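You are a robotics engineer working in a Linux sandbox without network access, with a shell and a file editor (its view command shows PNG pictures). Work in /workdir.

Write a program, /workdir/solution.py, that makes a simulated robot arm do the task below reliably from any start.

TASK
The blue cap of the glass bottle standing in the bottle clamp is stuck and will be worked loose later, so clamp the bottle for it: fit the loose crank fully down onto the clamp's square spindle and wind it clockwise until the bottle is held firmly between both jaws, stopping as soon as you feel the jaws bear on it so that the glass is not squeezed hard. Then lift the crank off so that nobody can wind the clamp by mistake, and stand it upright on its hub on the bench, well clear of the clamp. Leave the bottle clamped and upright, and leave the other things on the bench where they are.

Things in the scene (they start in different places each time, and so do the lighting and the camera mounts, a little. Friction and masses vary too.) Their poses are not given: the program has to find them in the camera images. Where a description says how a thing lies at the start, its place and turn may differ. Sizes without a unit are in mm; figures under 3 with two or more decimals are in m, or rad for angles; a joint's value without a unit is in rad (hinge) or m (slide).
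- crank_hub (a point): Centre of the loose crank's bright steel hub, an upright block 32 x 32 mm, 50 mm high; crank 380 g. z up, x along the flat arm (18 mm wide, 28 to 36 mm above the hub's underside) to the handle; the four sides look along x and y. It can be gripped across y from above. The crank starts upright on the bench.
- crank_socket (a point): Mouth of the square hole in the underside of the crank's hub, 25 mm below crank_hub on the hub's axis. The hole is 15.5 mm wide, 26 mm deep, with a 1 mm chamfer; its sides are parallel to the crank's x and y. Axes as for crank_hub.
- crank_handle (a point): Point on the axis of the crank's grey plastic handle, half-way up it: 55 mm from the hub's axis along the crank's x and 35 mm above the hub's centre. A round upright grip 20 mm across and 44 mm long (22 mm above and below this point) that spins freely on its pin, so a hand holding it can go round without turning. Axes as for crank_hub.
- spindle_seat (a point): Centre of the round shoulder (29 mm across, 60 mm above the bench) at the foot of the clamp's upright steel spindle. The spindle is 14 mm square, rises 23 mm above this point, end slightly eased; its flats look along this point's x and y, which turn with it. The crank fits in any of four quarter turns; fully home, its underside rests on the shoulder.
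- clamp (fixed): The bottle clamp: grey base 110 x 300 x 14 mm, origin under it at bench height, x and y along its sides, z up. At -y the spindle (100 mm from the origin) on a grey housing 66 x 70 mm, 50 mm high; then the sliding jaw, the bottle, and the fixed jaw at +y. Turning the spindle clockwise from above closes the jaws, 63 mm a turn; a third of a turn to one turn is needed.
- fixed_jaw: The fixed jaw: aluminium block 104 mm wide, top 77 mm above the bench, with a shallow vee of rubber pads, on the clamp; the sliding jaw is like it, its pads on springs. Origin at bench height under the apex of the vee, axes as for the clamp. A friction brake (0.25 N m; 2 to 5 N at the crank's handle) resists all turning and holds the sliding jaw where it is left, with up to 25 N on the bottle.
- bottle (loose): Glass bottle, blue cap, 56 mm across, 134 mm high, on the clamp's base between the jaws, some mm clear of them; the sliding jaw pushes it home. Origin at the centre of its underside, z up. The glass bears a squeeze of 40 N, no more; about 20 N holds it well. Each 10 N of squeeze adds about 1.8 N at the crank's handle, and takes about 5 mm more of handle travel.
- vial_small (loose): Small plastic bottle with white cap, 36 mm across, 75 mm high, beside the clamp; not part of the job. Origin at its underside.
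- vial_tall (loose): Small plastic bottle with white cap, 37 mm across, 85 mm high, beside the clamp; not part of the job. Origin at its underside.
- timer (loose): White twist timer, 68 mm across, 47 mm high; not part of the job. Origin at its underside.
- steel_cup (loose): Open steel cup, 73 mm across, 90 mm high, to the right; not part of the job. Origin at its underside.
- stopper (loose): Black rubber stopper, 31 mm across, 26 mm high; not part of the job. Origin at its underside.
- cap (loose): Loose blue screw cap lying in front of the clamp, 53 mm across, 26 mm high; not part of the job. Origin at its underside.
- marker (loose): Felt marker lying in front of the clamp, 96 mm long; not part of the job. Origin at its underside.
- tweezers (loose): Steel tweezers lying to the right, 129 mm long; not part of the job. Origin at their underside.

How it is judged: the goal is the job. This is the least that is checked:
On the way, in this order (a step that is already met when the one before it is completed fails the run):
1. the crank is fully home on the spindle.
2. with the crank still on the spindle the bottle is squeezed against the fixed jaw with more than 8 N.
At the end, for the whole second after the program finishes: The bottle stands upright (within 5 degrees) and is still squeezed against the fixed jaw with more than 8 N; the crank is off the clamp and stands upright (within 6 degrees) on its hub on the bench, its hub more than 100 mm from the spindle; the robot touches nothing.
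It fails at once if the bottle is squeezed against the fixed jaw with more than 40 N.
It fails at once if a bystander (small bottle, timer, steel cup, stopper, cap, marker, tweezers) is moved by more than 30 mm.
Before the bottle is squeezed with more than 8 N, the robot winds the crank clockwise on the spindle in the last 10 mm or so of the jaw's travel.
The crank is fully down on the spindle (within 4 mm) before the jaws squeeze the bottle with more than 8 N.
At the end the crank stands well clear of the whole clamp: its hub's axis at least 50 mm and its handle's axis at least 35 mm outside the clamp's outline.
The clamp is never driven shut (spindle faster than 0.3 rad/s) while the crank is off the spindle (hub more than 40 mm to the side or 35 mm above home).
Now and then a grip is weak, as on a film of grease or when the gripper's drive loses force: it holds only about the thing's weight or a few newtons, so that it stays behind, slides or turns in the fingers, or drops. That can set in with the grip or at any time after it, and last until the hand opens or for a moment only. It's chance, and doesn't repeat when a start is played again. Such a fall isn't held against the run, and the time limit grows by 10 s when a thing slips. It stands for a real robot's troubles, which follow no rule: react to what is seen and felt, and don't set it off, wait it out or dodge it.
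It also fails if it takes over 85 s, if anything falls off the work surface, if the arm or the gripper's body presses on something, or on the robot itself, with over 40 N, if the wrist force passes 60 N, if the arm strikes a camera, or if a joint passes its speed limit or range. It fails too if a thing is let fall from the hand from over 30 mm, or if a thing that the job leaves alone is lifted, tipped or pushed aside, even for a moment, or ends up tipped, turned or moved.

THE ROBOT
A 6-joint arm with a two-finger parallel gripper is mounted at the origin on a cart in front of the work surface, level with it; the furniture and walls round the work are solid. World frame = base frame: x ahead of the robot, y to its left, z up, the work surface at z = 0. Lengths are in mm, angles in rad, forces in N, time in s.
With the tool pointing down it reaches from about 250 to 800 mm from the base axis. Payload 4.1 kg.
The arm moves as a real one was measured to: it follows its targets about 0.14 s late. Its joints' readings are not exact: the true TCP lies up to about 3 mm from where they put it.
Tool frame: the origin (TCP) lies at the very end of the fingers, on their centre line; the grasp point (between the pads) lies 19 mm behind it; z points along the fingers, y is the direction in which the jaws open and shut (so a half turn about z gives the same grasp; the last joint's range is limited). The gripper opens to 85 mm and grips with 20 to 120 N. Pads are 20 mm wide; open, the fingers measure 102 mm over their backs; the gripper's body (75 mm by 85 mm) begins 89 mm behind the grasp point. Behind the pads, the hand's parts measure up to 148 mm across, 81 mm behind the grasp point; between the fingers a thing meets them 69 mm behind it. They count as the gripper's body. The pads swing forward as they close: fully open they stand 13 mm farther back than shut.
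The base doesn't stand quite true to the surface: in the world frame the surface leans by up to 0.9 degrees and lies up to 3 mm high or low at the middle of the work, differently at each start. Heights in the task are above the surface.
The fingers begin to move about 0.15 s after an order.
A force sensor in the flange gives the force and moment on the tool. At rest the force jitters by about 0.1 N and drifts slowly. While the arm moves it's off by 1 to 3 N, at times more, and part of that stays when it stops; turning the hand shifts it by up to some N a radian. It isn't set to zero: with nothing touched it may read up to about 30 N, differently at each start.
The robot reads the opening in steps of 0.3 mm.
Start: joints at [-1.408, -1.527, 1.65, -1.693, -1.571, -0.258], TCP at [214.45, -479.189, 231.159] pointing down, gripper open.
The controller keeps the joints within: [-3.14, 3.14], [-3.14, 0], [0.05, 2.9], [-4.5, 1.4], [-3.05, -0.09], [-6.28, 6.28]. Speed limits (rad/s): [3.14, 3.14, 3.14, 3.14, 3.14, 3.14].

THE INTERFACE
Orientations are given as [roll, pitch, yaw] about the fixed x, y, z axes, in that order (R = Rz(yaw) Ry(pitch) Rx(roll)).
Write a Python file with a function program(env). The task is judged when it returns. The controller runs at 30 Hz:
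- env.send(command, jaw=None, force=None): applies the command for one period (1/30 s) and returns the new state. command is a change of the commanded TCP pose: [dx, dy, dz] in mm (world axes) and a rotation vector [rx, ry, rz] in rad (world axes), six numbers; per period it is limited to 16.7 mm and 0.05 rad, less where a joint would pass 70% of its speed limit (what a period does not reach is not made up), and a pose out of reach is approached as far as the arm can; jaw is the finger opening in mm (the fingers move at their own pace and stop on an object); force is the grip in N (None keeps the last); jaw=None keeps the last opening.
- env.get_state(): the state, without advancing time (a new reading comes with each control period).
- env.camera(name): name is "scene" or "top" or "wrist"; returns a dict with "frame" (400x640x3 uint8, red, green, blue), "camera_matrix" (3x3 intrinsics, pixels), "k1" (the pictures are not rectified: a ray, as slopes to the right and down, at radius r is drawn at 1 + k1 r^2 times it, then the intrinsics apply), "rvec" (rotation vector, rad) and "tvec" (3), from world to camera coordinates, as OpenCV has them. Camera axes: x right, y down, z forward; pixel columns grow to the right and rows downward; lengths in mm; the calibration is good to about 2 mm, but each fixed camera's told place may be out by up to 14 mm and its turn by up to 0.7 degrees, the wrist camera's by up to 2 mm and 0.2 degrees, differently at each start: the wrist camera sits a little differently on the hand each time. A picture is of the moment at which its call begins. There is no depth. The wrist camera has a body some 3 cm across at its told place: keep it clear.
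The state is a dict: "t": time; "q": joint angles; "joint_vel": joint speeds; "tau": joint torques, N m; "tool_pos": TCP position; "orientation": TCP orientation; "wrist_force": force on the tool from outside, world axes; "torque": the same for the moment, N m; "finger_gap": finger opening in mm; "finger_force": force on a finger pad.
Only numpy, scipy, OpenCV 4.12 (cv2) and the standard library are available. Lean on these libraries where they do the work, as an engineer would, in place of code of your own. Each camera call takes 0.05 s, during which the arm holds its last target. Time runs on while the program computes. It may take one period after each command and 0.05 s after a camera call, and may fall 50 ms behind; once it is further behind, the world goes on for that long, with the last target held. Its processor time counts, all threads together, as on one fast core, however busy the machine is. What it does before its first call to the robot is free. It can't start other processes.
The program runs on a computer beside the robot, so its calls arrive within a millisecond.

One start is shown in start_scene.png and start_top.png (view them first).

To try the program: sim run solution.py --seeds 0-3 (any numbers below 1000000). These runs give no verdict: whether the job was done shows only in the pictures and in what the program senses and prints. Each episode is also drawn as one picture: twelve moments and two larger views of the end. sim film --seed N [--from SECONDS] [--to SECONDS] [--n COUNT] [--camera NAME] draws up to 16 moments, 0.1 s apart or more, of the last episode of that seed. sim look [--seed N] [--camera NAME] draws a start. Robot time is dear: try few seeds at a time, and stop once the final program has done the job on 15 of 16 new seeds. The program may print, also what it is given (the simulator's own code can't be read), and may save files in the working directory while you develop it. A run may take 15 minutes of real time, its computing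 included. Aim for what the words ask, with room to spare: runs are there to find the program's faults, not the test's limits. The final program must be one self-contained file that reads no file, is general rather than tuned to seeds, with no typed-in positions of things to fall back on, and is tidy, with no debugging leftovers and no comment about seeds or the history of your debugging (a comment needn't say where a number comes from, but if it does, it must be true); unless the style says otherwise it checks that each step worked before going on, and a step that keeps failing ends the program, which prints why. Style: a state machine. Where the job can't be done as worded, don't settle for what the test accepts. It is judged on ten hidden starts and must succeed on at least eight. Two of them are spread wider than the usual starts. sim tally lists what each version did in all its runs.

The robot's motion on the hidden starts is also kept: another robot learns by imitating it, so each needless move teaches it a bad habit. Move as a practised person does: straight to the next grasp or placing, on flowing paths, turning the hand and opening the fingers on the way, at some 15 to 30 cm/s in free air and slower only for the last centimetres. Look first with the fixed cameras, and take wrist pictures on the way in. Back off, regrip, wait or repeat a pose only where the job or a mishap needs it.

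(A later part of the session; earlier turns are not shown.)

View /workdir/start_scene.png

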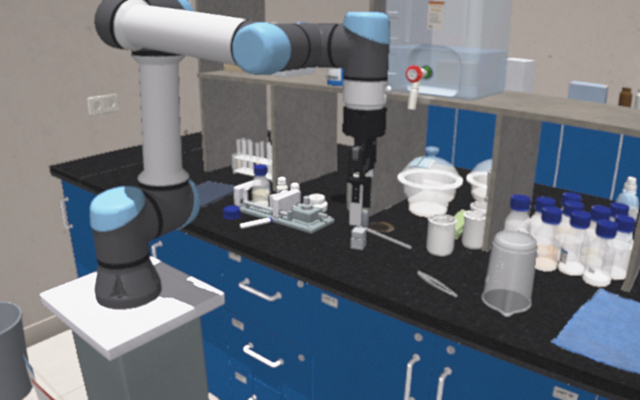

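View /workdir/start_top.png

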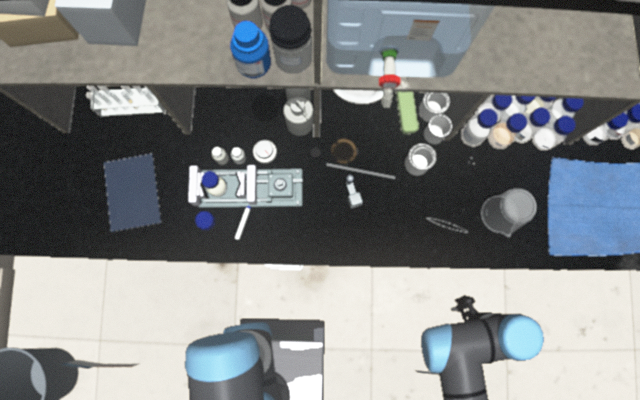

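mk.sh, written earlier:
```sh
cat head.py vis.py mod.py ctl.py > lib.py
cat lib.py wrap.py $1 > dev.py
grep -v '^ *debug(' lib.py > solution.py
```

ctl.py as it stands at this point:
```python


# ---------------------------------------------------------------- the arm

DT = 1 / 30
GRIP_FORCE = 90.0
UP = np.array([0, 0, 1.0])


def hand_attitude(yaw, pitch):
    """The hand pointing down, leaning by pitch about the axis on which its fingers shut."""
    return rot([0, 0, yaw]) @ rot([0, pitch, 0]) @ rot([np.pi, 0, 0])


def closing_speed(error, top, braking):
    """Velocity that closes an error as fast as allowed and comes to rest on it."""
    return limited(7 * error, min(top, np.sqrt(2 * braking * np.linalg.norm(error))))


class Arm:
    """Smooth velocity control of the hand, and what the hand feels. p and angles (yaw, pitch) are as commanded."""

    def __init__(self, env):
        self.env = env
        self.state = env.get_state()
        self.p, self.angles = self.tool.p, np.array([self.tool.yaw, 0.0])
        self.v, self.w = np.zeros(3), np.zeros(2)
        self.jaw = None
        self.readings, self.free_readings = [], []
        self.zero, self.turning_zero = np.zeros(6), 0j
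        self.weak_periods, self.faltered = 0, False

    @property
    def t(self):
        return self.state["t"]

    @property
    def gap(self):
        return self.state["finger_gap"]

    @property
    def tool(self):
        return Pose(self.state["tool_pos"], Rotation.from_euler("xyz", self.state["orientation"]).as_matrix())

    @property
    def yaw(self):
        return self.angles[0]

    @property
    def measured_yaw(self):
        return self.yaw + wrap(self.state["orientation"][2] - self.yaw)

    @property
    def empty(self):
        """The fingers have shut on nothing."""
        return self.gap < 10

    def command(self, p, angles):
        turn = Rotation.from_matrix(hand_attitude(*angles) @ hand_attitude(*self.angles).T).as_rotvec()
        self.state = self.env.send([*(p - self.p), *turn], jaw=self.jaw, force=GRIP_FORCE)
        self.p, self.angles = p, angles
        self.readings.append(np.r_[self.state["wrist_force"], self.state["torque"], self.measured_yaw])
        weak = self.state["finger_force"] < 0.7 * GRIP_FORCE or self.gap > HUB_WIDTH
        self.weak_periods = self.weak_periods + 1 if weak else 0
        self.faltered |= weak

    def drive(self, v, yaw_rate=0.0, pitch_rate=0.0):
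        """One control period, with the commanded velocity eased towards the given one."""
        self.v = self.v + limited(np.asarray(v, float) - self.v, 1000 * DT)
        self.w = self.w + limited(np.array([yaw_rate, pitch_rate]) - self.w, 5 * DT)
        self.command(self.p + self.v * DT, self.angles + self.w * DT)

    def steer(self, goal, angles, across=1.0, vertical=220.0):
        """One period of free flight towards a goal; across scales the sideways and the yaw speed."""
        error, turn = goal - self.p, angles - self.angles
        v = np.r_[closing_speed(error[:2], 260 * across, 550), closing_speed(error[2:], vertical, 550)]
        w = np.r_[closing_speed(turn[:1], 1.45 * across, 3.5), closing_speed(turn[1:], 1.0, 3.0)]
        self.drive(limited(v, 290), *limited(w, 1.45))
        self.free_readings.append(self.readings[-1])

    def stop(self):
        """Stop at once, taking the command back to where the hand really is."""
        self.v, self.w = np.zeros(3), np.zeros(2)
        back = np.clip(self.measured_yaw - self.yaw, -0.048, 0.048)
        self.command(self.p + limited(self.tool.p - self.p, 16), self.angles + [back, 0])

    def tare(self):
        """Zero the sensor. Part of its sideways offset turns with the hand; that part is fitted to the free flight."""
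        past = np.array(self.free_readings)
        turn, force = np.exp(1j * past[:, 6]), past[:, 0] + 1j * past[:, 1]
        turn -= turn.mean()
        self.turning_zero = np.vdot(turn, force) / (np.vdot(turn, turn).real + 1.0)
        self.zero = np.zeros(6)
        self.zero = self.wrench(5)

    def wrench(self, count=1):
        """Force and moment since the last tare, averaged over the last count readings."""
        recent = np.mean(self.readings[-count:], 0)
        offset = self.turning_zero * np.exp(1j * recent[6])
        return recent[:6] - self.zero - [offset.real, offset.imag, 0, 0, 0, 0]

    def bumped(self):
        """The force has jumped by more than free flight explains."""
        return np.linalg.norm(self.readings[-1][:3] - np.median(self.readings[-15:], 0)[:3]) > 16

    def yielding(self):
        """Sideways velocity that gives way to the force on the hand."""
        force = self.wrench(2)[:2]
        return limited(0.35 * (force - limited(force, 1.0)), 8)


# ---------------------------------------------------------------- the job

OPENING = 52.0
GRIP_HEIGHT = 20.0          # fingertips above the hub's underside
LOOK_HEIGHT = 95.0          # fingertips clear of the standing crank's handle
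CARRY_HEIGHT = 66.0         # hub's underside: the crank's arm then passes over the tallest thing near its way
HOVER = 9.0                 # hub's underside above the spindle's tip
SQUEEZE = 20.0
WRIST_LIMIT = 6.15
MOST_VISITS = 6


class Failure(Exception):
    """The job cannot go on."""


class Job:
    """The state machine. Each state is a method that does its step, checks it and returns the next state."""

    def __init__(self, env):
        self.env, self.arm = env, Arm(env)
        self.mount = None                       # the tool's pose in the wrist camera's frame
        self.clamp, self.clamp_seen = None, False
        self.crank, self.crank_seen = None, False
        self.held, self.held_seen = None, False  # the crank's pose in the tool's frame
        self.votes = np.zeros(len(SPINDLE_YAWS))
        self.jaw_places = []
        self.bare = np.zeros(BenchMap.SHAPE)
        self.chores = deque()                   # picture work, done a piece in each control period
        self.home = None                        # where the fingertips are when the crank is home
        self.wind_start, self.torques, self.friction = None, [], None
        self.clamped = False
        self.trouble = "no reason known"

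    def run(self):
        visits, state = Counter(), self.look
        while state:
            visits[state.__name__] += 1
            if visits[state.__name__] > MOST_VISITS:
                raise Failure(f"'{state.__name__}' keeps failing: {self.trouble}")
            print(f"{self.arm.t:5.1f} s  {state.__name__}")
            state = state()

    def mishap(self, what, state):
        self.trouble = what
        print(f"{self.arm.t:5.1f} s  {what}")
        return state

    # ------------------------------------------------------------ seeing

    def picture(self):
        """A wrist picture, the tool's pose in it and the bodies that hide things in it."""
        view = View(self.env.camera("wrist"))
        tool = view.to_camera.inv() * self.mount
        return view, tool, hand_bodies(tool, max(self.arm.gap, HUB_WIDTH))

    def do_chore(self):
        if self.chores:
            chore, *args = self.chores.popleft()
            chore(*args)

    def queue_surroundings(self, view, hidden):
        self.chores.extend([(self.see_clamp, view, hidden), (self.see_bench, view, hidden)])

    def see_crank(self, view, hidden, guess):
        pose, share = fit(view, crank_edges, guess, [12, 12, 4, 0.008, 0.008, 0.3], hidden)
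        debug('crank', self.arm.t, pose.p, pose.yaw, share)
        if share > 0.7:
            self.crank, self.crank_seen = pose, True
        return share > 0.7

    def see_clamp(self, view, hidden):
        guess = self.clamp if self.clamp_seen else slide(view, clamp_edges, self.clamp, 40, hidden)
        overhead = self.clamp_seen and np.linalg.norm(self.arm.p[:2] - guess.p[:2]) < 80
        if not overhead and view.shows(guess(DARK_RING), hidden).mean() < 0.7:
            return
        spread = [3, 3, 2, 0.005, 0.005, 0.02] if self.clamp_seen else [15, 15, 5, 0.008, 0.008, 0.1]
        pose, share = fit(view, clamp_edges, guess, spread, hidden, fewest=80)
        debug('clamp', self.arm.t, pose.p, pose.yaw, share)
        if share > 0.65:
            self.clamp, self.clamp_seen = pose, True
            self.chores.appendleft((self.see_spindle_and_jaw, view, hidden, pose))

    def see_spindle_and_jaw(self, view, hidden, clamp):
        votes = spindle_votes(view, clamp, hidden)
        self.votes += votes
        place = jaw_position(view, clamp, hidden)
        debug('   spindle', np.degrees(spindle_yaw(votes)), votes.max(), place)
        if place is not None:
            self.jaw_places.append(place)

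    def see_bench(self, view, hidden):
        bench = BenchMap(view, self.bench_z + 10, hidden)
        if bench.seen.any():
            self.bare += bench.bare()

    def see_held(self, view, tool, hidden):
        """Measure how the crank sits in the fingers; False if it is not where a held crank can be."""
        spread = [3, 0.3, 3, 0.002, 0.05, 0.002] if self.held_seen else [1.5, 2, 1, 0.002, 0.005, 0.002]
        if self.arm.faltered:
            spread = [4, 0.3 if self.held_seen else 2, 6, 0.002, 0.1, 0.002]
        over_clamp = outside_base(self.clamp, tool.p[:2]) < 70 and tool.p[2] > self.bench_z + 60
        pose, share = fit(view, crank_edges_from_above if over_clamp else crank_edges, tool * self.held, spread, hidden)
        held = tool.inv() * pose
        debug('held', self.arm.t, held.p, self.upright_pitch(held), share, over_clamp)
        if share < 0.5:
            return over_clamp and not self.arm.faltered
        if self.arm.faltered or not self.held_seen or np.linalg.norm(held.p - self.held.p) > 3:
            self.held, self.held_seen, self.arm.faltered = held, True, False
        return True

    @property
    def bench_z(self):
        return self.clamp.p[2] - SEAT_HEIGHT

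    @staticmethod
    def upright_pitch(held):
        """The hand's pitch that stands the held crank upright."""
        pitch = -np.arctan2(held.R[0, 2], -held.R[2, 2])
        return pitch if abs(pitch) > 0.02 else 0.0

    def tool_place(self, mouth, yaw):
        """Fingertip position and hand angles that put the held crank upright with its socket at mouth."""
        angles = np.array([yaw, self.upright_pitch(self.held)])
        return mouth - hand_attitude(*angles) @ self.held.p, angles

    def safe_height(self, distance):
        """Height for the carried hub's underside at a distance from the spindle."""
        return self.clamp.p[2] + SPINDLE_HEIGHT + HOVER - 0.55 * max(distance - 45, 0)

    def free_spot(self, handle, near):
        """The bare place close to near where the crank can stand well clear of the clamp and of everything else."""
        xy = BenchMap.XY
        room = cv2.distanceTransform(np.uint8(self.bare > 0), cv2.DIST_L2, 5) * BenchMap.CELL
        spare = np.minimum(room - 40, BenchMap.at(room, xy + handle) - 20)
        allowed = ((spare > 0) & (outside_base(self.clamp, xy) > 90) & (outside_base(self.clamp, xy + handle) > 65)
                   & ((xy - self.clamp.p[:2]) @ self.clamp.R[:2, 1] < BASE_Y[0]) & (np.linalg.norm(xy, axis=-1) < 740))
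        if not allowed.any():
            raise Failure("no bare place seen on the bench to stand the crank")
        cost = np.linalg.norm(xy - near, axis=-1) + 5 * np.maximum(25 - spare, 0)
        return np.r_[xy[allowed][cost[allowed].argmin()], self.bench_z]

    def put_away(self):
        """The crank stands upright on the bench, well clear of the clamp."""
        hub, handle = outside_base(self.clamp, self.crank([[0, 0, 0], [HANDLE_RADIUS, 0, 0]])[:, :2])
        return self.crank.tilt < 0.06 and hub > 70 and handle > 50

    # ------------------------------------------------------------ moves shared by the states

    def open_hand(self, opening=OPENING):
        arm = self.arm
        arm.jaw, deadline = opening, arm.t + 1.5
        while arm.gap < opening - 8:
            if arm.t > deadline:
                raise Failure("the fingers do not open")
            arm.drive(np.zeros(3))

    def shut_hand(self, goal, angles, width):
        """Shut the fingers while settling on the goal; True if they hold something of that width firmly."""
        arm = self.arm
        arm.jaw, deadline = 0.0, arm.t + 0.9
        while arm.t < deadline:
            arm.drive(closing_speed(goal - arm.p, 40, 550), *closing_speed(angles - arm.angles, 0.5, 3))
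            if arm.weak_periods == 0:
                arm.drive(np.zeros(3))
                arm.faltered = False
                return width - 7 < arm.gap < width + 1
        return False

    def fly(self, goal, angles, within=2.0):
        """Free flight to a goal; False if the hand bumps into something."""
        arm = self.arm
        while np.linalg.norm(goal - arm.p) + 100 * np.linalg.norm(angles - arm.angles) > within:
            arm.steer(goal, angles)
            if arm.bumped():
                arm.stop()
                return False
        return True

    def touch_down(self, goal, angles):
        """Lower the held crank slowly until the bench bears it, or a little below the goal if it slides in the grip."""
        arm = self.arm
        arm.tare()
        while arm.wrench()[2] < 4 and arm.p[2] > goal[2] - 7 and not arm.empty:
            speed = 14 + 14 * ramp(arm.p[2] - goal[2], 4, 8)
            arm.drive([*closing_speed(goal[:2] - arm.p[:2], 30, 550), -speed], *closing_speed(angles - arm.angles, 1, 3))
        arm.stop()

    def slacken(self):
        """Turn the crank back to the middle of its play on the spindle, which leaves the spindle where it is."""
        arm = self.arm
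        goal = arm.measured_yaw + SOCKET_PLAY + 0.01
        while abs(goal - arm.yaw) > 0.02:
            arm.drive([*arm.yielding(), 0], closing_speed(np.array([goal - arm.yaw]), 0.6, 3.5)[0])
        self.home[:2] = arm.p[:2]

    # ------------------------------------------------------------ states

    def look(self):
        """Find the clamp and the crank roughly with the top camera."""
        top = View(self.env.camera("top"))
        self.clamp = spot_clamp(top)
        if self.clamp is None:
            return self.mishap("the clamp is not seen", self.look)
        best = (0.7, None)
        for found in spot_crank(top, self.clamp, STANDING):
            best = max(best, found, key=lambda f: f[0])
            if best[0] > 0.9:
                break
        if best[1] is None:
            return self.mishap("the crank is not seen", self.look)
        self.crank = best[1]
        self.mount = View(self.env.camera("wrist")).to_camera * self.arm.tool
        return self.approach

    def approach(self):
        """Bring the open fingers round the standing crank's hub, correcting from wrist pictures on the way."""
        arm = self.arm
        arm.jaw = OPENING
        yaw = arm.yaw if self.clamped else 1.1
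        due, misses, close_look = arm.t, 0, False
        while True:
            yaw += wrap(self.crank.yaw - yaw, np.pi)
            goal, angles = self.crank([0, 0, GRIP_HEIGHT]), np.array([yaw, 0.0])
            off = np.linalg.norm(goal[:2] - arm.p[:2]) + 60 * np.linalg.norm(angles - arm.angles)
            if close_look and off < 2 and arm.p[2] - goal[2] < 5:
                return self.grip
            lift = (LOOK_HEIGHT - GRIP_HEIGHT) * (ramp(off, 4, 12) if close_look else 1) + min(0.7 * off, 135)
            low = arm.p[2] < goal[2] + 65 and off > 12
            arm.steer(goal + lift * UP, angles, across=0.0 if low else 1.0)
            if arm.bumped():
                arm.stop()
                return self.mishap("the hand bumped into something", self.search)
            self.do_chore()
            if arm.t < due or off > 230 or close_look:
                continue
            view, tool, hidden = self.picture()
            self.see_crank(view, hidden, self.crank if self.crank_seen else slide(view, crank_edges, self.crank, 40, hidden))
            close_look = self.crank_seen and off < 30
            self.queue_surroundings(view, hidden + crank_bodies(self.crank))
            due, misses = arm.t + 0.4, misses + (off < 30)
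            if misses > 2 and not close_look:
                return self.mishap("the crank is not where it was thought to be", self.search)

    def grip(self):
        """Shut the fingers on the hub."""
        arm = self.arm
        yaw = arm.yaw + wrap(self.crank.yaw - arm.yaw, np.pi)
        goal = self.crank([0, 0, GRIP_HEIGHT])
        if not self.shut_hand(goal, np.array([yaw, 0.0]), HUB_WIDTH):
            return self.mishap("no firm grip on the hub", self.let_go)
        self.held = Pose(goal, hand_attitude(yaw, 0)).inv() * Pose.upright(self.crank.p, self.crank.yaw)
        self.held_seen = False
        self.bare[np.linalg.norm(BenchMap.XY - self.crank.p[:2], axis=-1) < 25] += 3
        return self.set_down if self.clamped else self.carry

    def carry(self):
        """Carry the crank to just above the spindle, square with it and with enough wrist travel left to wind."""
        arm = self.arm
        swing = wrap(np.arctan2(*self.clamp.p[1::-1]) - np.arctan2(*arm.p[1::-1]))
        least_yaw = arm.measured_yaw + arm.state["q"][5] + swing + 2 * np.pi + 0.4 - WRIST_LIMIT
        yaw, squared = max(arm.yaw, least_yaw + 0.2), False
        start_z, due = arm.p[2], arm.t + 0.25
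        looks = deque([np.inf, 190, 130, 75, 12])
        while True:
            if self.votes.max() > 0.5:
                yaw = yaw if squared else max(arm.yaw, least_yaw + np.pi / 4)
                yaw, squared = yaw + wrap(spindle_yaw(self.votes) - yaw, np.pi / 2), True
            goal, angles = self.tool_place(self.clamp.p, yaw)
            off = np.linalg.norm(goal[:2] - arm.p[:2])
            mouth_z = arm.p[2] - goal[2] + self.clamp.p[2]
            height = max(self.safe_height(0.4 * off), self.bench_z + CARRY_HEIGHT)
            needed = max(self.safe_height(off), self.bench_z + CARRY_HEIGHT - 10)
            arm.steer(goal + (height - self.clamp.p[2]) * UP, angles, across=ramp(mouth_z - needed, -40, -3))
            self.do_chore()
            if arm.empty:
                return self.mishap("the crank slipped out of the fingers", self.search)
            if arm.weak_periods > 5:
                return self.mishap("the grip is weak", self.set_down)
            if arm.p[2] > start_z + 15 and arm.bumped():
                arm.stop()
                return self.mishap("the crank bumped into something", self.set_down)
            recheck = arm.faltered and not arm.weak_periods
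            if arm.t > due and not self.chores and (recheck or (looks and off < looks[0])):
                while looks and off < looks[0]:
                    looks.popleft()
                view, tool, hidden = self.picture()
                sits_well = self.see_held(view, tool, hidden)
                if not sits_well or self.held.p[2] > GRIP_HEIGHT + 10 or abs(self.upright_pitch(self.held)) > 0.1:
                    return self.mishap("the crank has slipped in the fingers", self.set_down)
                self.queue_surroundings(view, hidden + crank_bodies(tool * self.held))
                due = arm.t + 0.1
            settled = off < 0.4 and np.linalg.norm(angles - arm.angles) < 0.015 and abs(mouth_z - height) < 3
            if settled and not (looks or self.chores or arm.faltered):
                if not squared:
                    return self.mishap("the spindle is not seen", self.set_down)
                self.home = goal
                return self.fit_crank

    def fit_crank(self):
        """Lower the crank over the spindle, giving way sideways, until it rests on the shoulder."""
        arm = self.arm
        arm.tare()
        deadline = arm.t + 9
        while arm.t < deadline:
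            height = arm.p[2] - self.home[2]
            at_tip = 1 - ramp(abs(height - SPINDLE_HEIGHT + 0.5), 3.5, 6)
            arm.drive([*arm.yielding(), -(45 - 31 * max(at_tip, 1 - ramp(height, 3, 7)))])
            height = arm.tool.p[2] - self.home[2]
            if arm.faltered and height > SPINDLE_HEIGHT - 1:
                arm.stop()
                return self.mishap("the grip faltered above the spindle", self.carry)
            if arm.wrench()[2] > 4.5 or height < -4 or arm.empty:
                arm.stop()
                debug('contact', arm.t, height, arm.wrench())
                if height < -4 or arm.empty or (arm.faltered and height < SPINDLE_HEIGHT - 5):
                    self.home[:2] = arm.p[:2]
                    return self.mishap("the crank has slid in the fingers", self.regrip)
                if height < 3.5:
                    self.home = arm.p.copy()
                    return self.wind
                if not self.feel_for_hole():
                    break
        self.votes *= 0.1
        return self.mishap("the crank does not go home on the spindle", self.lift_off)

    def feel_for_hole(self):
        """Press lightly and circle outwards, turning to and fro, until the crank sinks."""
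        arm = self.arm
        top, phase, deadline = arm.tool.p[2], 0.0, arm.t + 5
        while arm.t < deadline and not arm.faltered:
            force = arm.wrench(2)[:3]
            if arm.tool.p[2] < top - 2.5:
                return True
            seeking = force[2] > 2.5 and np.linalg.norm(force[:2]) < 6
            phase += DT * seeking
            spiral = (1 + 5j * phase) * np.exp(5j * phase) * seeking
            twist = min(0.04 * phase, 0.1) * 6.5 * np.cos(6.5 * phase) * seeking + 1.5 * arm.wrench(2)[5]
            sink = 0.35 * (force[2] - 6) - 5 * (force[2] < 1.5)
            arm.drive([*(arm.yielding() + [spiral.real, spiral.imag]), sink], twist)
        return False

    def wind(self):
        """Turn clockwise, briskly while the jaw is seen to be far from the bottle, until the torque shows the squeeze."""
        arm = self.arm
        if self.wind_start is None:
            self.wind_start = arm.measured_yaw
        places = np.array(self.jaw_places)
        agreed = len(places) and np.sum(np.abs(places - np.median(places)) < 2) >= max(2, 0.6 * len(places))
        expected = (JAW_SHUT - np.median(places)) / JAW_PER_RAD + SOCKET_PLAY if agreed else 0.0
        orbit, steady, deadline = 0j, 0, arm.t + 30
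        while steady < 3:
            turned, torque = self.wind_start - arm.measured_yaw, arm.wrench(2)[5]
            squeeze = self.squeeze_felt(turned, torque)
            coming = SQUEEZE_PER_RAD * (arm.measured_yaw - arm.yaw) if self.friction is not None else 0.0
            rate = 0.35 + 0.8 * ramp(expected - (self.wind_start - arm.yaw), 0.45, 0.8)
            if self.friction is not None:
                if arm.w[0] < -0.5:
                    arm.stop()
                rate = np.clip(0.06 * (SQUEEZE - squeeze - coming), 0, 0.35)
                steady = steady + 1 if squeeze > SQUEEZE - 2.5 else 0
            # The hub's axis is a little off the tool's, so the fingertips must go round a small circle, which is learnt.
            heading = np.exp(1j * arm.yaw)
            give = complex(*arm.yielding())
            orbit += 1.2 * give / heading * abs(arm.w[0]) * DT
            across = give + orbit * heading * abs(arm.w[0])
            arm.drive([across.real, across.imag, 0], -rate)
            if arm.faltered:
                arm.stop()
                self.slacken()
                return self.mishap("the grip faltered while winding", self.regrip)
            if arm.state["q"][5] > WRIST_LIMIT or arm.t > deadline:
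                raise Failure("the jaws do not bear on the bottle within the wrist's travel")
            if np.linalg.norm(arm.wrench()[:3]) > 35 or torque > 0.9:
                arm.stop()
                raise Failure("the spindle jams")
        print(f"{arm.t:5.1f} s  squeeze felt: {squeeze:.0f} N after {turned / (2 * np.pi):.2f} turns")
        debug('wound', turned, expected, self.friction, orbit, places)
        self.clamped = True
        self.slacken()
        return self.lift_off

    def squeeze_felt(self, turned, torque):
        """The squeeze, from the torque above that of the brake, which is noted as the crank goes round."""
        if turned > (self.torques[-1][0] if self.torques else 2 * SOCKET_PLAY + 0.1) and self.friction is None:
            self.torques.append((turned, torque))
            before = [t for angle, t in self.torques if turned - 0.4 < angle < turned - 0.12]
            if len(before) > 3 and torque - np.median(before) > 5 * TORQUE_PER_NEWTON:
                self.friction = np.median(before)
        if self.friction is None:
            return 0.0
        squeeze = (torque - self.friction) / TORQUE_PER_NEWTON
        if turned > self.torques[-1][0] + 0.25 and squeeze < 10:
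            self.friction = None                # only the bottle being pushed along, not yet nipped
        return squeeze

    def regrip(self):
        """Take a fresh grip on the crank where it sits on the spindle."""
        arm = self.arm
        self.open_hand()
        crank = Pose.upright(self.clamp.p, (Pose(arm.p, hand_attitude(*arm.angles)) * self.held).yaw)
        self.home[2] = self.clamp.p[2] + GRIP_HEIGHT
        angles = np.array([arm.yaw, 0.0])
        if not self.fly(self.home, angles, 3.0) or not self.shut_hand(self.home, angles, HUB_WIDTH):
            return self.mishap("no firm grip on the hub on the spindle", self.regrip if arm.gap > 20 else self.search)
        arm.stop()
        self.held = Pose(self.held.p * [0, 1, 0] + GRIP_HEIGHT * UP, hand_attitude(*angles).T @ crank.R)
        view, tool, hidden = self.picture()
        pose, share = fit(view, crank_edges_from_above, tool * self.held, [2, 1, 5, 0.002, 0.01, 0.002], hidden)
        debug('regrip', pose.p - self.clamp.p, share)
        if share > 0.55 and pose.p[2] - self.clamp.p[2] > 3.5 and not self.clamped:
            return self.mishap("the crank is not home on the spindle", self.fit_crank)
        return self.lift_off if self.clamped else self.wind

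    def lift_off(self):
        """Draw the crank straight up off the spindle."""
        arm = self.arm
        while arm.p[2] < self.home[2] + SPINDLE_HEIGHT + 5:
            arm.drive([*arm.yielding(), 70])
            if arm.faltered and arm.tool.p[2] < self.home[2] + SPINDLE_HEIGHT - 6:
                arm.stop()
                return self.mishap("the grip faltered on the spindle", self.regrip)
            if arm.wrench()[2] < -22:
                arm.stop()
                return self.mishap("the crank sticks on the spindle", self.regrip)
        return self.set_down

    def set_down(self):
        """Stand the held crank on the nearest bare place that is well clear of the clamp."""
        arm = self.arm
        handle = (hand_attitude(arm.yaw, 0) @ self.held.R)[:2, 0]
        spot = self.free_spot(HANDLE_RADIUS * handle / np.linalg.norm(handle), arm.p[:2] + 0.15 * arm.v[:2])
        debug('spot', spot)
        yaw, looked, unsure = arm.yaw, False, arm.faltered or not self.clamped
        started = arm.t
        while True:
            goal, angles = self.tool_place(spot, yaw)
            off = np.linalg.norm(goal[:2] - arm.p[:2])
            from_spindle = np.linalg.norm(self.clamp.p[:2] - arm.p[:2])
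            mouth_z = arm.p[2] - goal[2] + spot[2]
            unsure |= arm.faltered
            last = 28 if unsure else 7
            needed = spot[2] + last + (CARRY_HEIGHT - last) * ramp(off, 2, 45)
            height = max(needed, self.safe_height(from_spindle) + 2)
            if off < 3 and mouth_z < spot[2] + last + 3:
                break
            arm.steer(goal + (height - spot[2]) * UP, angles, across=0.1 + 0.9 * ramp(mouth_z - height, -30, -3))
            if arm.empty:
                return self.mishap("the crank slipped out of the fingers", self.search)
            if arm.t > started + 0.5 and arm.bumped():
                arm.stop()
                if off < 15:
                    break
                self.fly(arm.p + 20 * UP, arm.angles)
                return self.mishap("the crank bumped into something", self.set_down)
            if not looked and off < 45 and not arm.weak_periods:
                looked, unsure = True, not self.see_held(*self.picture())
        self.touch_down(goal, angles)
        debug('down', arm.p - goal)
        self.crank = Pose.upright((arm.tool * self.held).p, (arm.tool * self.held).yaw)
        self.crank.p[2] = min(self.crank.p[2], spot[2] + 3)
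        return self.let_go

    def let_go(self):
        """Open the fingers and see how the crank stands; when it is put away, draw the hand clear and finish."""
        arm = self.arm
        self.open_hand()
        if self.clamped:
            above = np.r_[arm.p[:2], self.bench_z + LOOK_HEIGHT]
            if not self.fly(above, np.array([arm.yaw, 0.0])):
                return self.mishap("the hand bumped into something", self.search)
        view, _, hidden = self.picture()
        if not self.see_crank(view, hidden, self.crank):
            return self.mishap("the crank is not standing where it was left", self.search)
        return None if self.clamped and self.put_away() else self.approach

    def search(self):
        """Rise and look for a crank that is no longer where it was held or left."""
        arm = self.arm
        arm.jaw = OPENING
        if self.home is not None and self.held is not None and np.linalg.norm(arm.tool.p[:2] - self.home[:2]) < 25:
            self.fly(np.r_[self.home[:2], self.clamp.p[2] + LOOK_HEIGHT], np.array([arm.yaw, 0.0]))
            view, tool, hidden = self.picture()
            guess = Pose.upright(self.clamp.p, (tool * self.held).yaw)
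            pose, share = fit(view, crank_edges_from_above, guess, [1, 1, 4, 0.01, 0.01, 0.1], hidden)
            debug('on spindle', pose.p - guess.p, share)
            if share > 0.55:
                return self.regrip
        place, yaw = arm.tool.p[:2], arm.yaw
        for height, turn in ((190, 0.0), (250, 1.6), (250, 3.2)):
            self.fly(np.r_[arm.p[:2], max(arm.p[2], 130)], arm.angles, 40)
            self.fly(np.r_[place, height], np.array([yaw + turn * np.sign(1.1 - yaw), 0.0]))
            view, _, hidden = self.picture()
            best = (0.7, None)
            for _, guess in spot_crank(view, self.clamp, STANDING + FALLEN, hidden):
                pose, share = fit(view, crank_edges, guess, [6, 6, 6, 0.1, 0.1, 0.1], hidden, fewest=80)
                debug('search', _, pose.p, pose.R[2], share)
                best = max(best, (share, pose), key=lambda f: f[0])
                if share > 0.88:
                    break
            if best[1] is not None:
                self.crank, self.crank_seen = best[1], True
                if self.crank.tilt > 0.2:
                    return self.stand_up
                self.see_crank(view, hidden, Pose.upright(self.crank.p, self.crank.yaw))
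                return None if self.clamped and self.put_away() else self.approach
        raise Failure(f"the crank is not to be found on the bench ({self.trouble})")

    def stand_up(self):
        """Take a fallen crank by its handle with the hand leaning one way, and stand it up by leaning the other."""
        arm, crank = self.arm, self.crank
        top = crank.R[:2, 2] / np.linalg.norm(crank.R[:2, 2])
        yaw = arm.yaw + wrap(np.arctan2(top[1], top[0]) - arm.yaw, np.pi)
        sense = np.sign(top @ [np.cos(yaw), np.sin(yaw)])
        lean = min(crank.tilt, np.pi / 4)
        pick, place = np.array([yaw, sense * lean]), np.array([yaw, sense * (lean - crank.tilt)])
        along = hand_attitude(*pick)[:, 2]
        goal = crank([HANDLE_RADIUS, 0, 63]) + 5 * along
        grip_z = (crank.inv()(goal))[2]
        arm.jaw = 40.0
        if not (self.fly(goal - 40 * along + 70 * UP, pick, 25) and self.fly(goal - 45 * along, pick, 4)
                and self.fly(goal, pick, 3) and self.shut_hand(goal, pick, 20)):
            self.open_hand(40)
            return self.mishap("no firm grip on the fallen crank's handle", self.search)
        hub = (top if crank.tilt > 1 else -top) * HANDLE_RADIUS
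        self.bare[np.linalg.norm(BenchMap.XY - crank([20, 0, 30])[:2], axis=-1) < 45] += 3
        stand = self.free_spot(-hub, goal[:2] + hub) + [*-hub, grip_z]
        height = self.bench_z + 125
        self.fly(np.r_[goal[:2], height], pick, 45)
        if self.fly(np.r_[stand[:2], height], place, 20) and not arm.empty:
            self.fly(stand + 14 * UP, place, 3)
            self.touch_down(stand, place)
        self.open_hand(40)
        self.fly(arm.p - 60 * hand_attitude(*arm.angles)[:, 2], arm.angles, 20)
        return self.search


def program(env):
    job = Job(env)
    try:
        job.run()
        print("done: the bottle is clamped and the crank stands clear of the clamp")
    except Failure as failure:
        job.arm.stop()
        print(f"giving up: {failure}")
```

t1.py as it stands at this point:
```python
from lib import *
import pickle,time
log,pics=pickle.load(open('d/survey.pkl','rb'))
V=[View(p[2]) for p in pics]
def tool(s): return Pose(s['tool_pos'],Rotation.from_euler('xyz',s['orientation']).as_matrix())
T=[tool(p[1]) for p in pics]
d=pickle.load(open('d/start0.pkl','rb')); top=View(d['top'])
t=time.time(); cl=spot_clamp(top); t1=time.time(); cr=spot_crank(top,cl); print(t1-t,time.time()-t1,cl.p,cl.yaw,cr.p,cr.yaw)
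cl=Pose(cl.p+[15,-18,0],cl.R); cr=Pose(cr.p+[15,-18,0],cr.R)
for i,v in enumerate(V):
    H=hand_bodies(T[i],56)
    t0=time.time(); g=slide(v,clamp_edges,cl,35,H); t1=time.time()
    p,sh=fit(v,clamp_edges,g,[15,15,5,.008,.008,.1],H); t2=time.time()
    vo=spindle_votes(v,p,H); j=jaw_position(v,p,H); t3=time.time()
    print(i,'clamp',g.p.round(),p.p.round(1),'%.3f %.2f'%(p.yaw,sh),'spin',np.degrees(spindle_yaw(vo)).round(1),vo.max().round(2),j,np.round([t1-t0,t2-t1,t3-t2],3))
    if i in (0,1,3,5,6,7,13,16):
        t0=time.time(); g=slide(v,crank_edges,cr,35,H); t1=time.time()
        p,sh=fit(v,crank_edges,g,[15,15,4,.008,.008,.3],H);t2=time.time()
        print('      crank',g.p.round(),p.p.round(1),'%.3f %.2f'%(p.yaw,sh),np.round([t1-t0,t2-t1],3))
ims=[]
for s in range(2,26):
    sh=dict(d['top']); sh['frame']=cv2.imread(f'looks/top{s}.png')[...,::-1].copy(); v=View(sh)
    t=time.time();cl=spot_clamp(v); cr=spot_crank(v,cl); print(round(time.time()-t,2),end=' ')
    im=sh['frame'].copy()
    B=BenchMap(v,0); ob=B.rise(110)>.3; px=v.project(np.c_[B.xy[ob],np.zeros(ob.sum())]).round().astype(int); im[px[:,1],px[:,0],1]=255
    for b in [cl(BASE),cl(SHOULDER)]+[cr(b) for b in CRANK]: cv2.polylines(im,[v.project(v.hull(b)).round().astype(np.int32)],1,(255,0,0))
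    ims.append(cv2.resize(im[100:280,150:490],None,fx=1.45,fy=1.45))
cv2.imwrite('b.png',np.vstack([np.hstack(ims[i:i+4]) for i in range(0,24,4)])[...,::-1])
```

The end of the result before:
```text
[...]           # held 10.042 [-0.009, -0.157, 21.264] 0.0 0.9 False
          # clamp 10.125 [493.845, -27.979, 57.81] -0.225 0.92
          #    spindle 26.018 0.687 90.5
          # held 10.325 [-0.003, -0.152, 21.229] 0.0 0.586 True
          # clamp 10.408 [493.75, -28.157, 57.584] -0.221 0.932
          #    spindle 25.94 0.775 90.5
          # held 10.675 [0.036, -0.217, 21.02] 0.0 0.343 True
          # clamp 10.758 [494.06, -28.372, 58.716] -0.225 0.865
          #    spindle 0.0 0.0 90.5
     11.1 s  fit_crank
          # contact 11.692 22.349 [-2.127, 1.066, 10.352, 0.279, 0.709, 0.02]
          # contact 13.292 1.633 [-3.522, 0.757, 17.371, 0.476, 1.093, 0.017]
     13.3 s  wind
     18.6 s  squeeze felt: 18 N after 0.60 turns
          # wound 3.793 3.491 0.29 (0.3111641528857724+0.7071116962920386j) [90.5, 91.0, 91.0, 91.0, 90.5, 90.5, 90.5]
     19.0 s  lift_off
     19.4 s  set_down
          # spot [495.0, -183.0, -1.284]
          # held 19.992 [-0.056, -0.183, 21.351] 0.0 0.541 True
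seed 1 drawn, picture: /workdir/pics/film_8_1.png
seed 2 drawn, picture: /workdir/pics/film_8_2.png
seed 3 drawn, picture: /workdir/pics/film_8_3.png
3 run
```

```bash
cd /workdir; python3 - <<'E'
s=open('ctl.py').read()
s=s.replace("return self.clamp.p[2] + SPINDLE_HEIGHT + HOVER - 0.55 * max(distance - 45, 0)","return self.clamp.p[2] + np.interp(distance, [45, 100, 135], [SPINDLE_HEIGHT + HOVER, 0, -SEAT_HEIGHT])")
s=s.replace('''class Failure(Exception):
    """The job cannot go on."""


''','').replace('''def hand_attitude''','''class Failure(Exception):
    """The job cannot go on."""


def hand_attitude''',1)
s=s.replace('''        self.jaw = None
''','''        self.jaw, self.deadline = None, np.inf
''').replace('''    def command(self, p, angles):
''','''    def command(self, p, angles):
        if self.t > self.deadline:
            self.deadline = np.inf
            raise Failure("the step does not come to an end")
''').replace('''            state = state()
''','''            self.arm.deadline = self.arm.t + (25 if state == self.wind else 15)
            state = state()
''').replace("orbit, steady, deadline = 0j, 0, arm.t + 30","orbit, steady = 0j, 0").replace('WRIST_LIMIT or arm.t > deadline:','WRIST_LIMIT:')
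open('ctl.py','w').write(s)
E
sh mk.sh; for s in $(seq 26 73); do p=$(sim look --seed $s --camera top | awk '{print $2}'); cp $p looks/top$s.png; done
cat > t4.py <<'E'
from lib import *
import pickle,time
d=pickle.load(open('d/start0.pkl','rb'))
ims=[]
for s in range(2,74):
    sh=dict(d['top']); sh['frame']=cv2.imread(f'looks/top{s}.png')[...,::-1].copy(); v=View(sh)
    cl=spot_clamp(v); cr=list(spot_crank(v,cl,STANDING)) if cl else []
    print(s,[round(x[0],2) for x in cr])
    im=sh['frame'].copy()
    if cr:
      c=max(cr,key=lambda f:f[0])[1]
      for b in [cl(BASE),cl(SHOULDER)]+crank_bodies(c): cv2.polylines(im,[v.project(v.hull(b)).round().astype(np.int32)],1,(255,0,0))
    cv2.putText(im,str(s),(155,125),0,.6,(255,255,0))
    ims.append(im[105:275,150:480])
cv2.imwrite('b.png',np.vstack([np.hstack(ims[i:i+6]) for i in range(0,72,6)])[...,::-1])
E
python3 t4.py
```

View /workdir/b.png

```text
2 [0.79, 0.97, 0.77, 0.76, 0.76, 0.75]
3 [0.74, 0.72, 0.74, 0.93, 0.93, 0.69]
4 [0.71, 0.73, 0.79, 0.9, 0.81, 0.65]
5 [0.97, 0.79, 0.75, 0.65]
6 [0.72, 0.79, 0.96, 0.92, 0.69, 0.75, 0.72]
7 [0.68, 0.71, 0.8, 0.97, 0.97, 0.79, 0.79, 0.79]
8 [0.76, 0.69, 0.95]
9 [0.78, 0.96, 0.86, 0.75, 0.75]
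10 [0.78, 0.75, 0.97, 0.7, 0.69]
11 [0.71, 0.77, 0.73, 0.97, 0.78, 0.78, 0.67, 0.68]
12 [0.77, 0.71, 0.96, 0.73, 0.72]
13 [0.75, 0.75, 0.66, 0.75, 0.71, 0.95]
14 [0.83, 0.97, 0.71, 0.65, 0.66, 0.7, 0.72, 0.74]
15 [0.77, 0.78, 0.97, 0.68, 0.73, 0.68, 0.68, 0.68]
16 [0.76, 0.91, 0.73, 0.72]
17 [0.76, 0.75, 0.72, 0.8, 0.96, 0.9]
18 [0.98, 0.78, 0.75, 0.67, 0.75, 0.77]
19 [0.73, 0.97, 0.67, 0.7, 0.67]
20 [0.94, 0.78, 0.75, 0.75, 0.75]
21 [0.72, 0.72, 0.93, 0.73, 0.74, 0.67]
22 [0.77, 0.72, 0.98, 0.65, 0.65, 0.88, 0.67]
23 [0.75, 0.94, 0.74, 0.68, 0.71]
24 [0.74, 0.77, 0.96, 0.74, 0.69, 0.71]
25 [0.79, 0.96, 0.66, 0.76, 0.7, 0.77, 0.66]
26 [0.8, 0.97, 0.71, 0.84, 0.78]
27 [0.76, 0.78, 0.97, 0.72, 0.72]
28 [0.79, 0.77, 0.74, 0.97]
29 [0.76, 0.98, 0.72, 0.68, 0.78, 0.89]
30 [0.71, 0.8, 0.96, 0.89]
31 [0.8, 0.96, 0.96, 0.73]
32 [0.76, 0.72, 0.97, 0.7]
33 [0.78, 0.97, 0.65, 0.75, 0.91, 0.72]
34 [0.76, 0.96, 0.75, 0.71, 0.66]
35 [0.77, 0.97, 0.77, 0.66, 0.73, 0.71, 0.71, 0.74]
36 [0.79, 0.74, 0.97, 0.76, 0.71, 0.65]
37 [0.97, 0.8, 0.75, 0.75, 0.66, 0.66, 0.88]
38 [0.79, 0.73, 0.98, 0.74, 0.79, 0.8]
39 [0.79, 0.75, 0.7, 0.97]
40 [0.79, 0.7, 0.66, 0.97, 0.77, 0.96]
41 [0.76, 0.96, 0.69, 0.72, 0.74]
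42 [0.78, 0.7, 0.97, 0.71, 0.77, 0.77]
43 [0.82, 0.97, 0.73]
44 [0.79, 0.97, 0.65, 0.7, 0.66, 0.72]
45 [0.78, 0.89, 0.7, 0.76, 0.75]
46 [0.73, 0.75, 0.73, 0.95, 0.77]
47 [0.7, 0.72, 0.89, 0.78, 0.72]
48 [0.8, 0.97, 0.71, 0.65, 0.66, 0.94, 0.69]
49 [0.79, 0.73, 0.97, 0.68, 0.7, 0.7]
50 [0.78, 0.97, 0.73, 0.67]
51 [0.68, 0.77, 0.76, 0.78, 0.98, 0.94]
52 [0.69, 0.74, 0.7, 0.73, 0.72, 0.97]
53 [0.81, 0.74, 0.96, 0.65, 0.75]
54 [0.75, 0.96, 0.77, 0.73]
55 [0.78, 0.96, 0.71, 0.71]
56 [0.94, 0.78, 0.68, 0.69, 0.71, 0.73, 0.72]
57 [0.8, 0.97, 0.74, 0.76, 0.71]
58 [0.8, 0.77, 0.97, 0.71, 0.74, 0.66, 0.7, 0.7]
59 [0.79, 0.69, 0.96]
60 [0.77, 0.97, 0.68, 0.73, 0.74, 0.73]
61 [0.77, 0.97, 0.74, 0.97]
62 [0.82, 0.98, 0.98, 0.72, 0.73, 0.73]
63 [0.77, 0.73, 0.94, 0.68, 0.65, 0.71, 0.7]
64 [0.88, 0.74, 0.75, 0.7, 0.68]
65 [0.74, 0.67, 0.78, 0.96]
66 [0.78, 0.74, 0.97, 0.65, 0.66, 0.71, 0.71]
67 [0.81, 0.97, 0.78, 0.7, 0.71]
68 [0.8, 0.96, 0.71, 0.72, 0.72, 0.73, 0.78]
69 [0.77, 0.72, 0.67, 0.96, 0.73, 0.68]
70 [0.83, 0.97, 0.73, 0.94]
71 [0.95, 0.78, 0.65, 0.77, 0.71, 0.78]
72 [0.77, 0.97, 0.75, 0.71, 0.73]
73 [0.77, 0.75, 0.94, 0.72]
```

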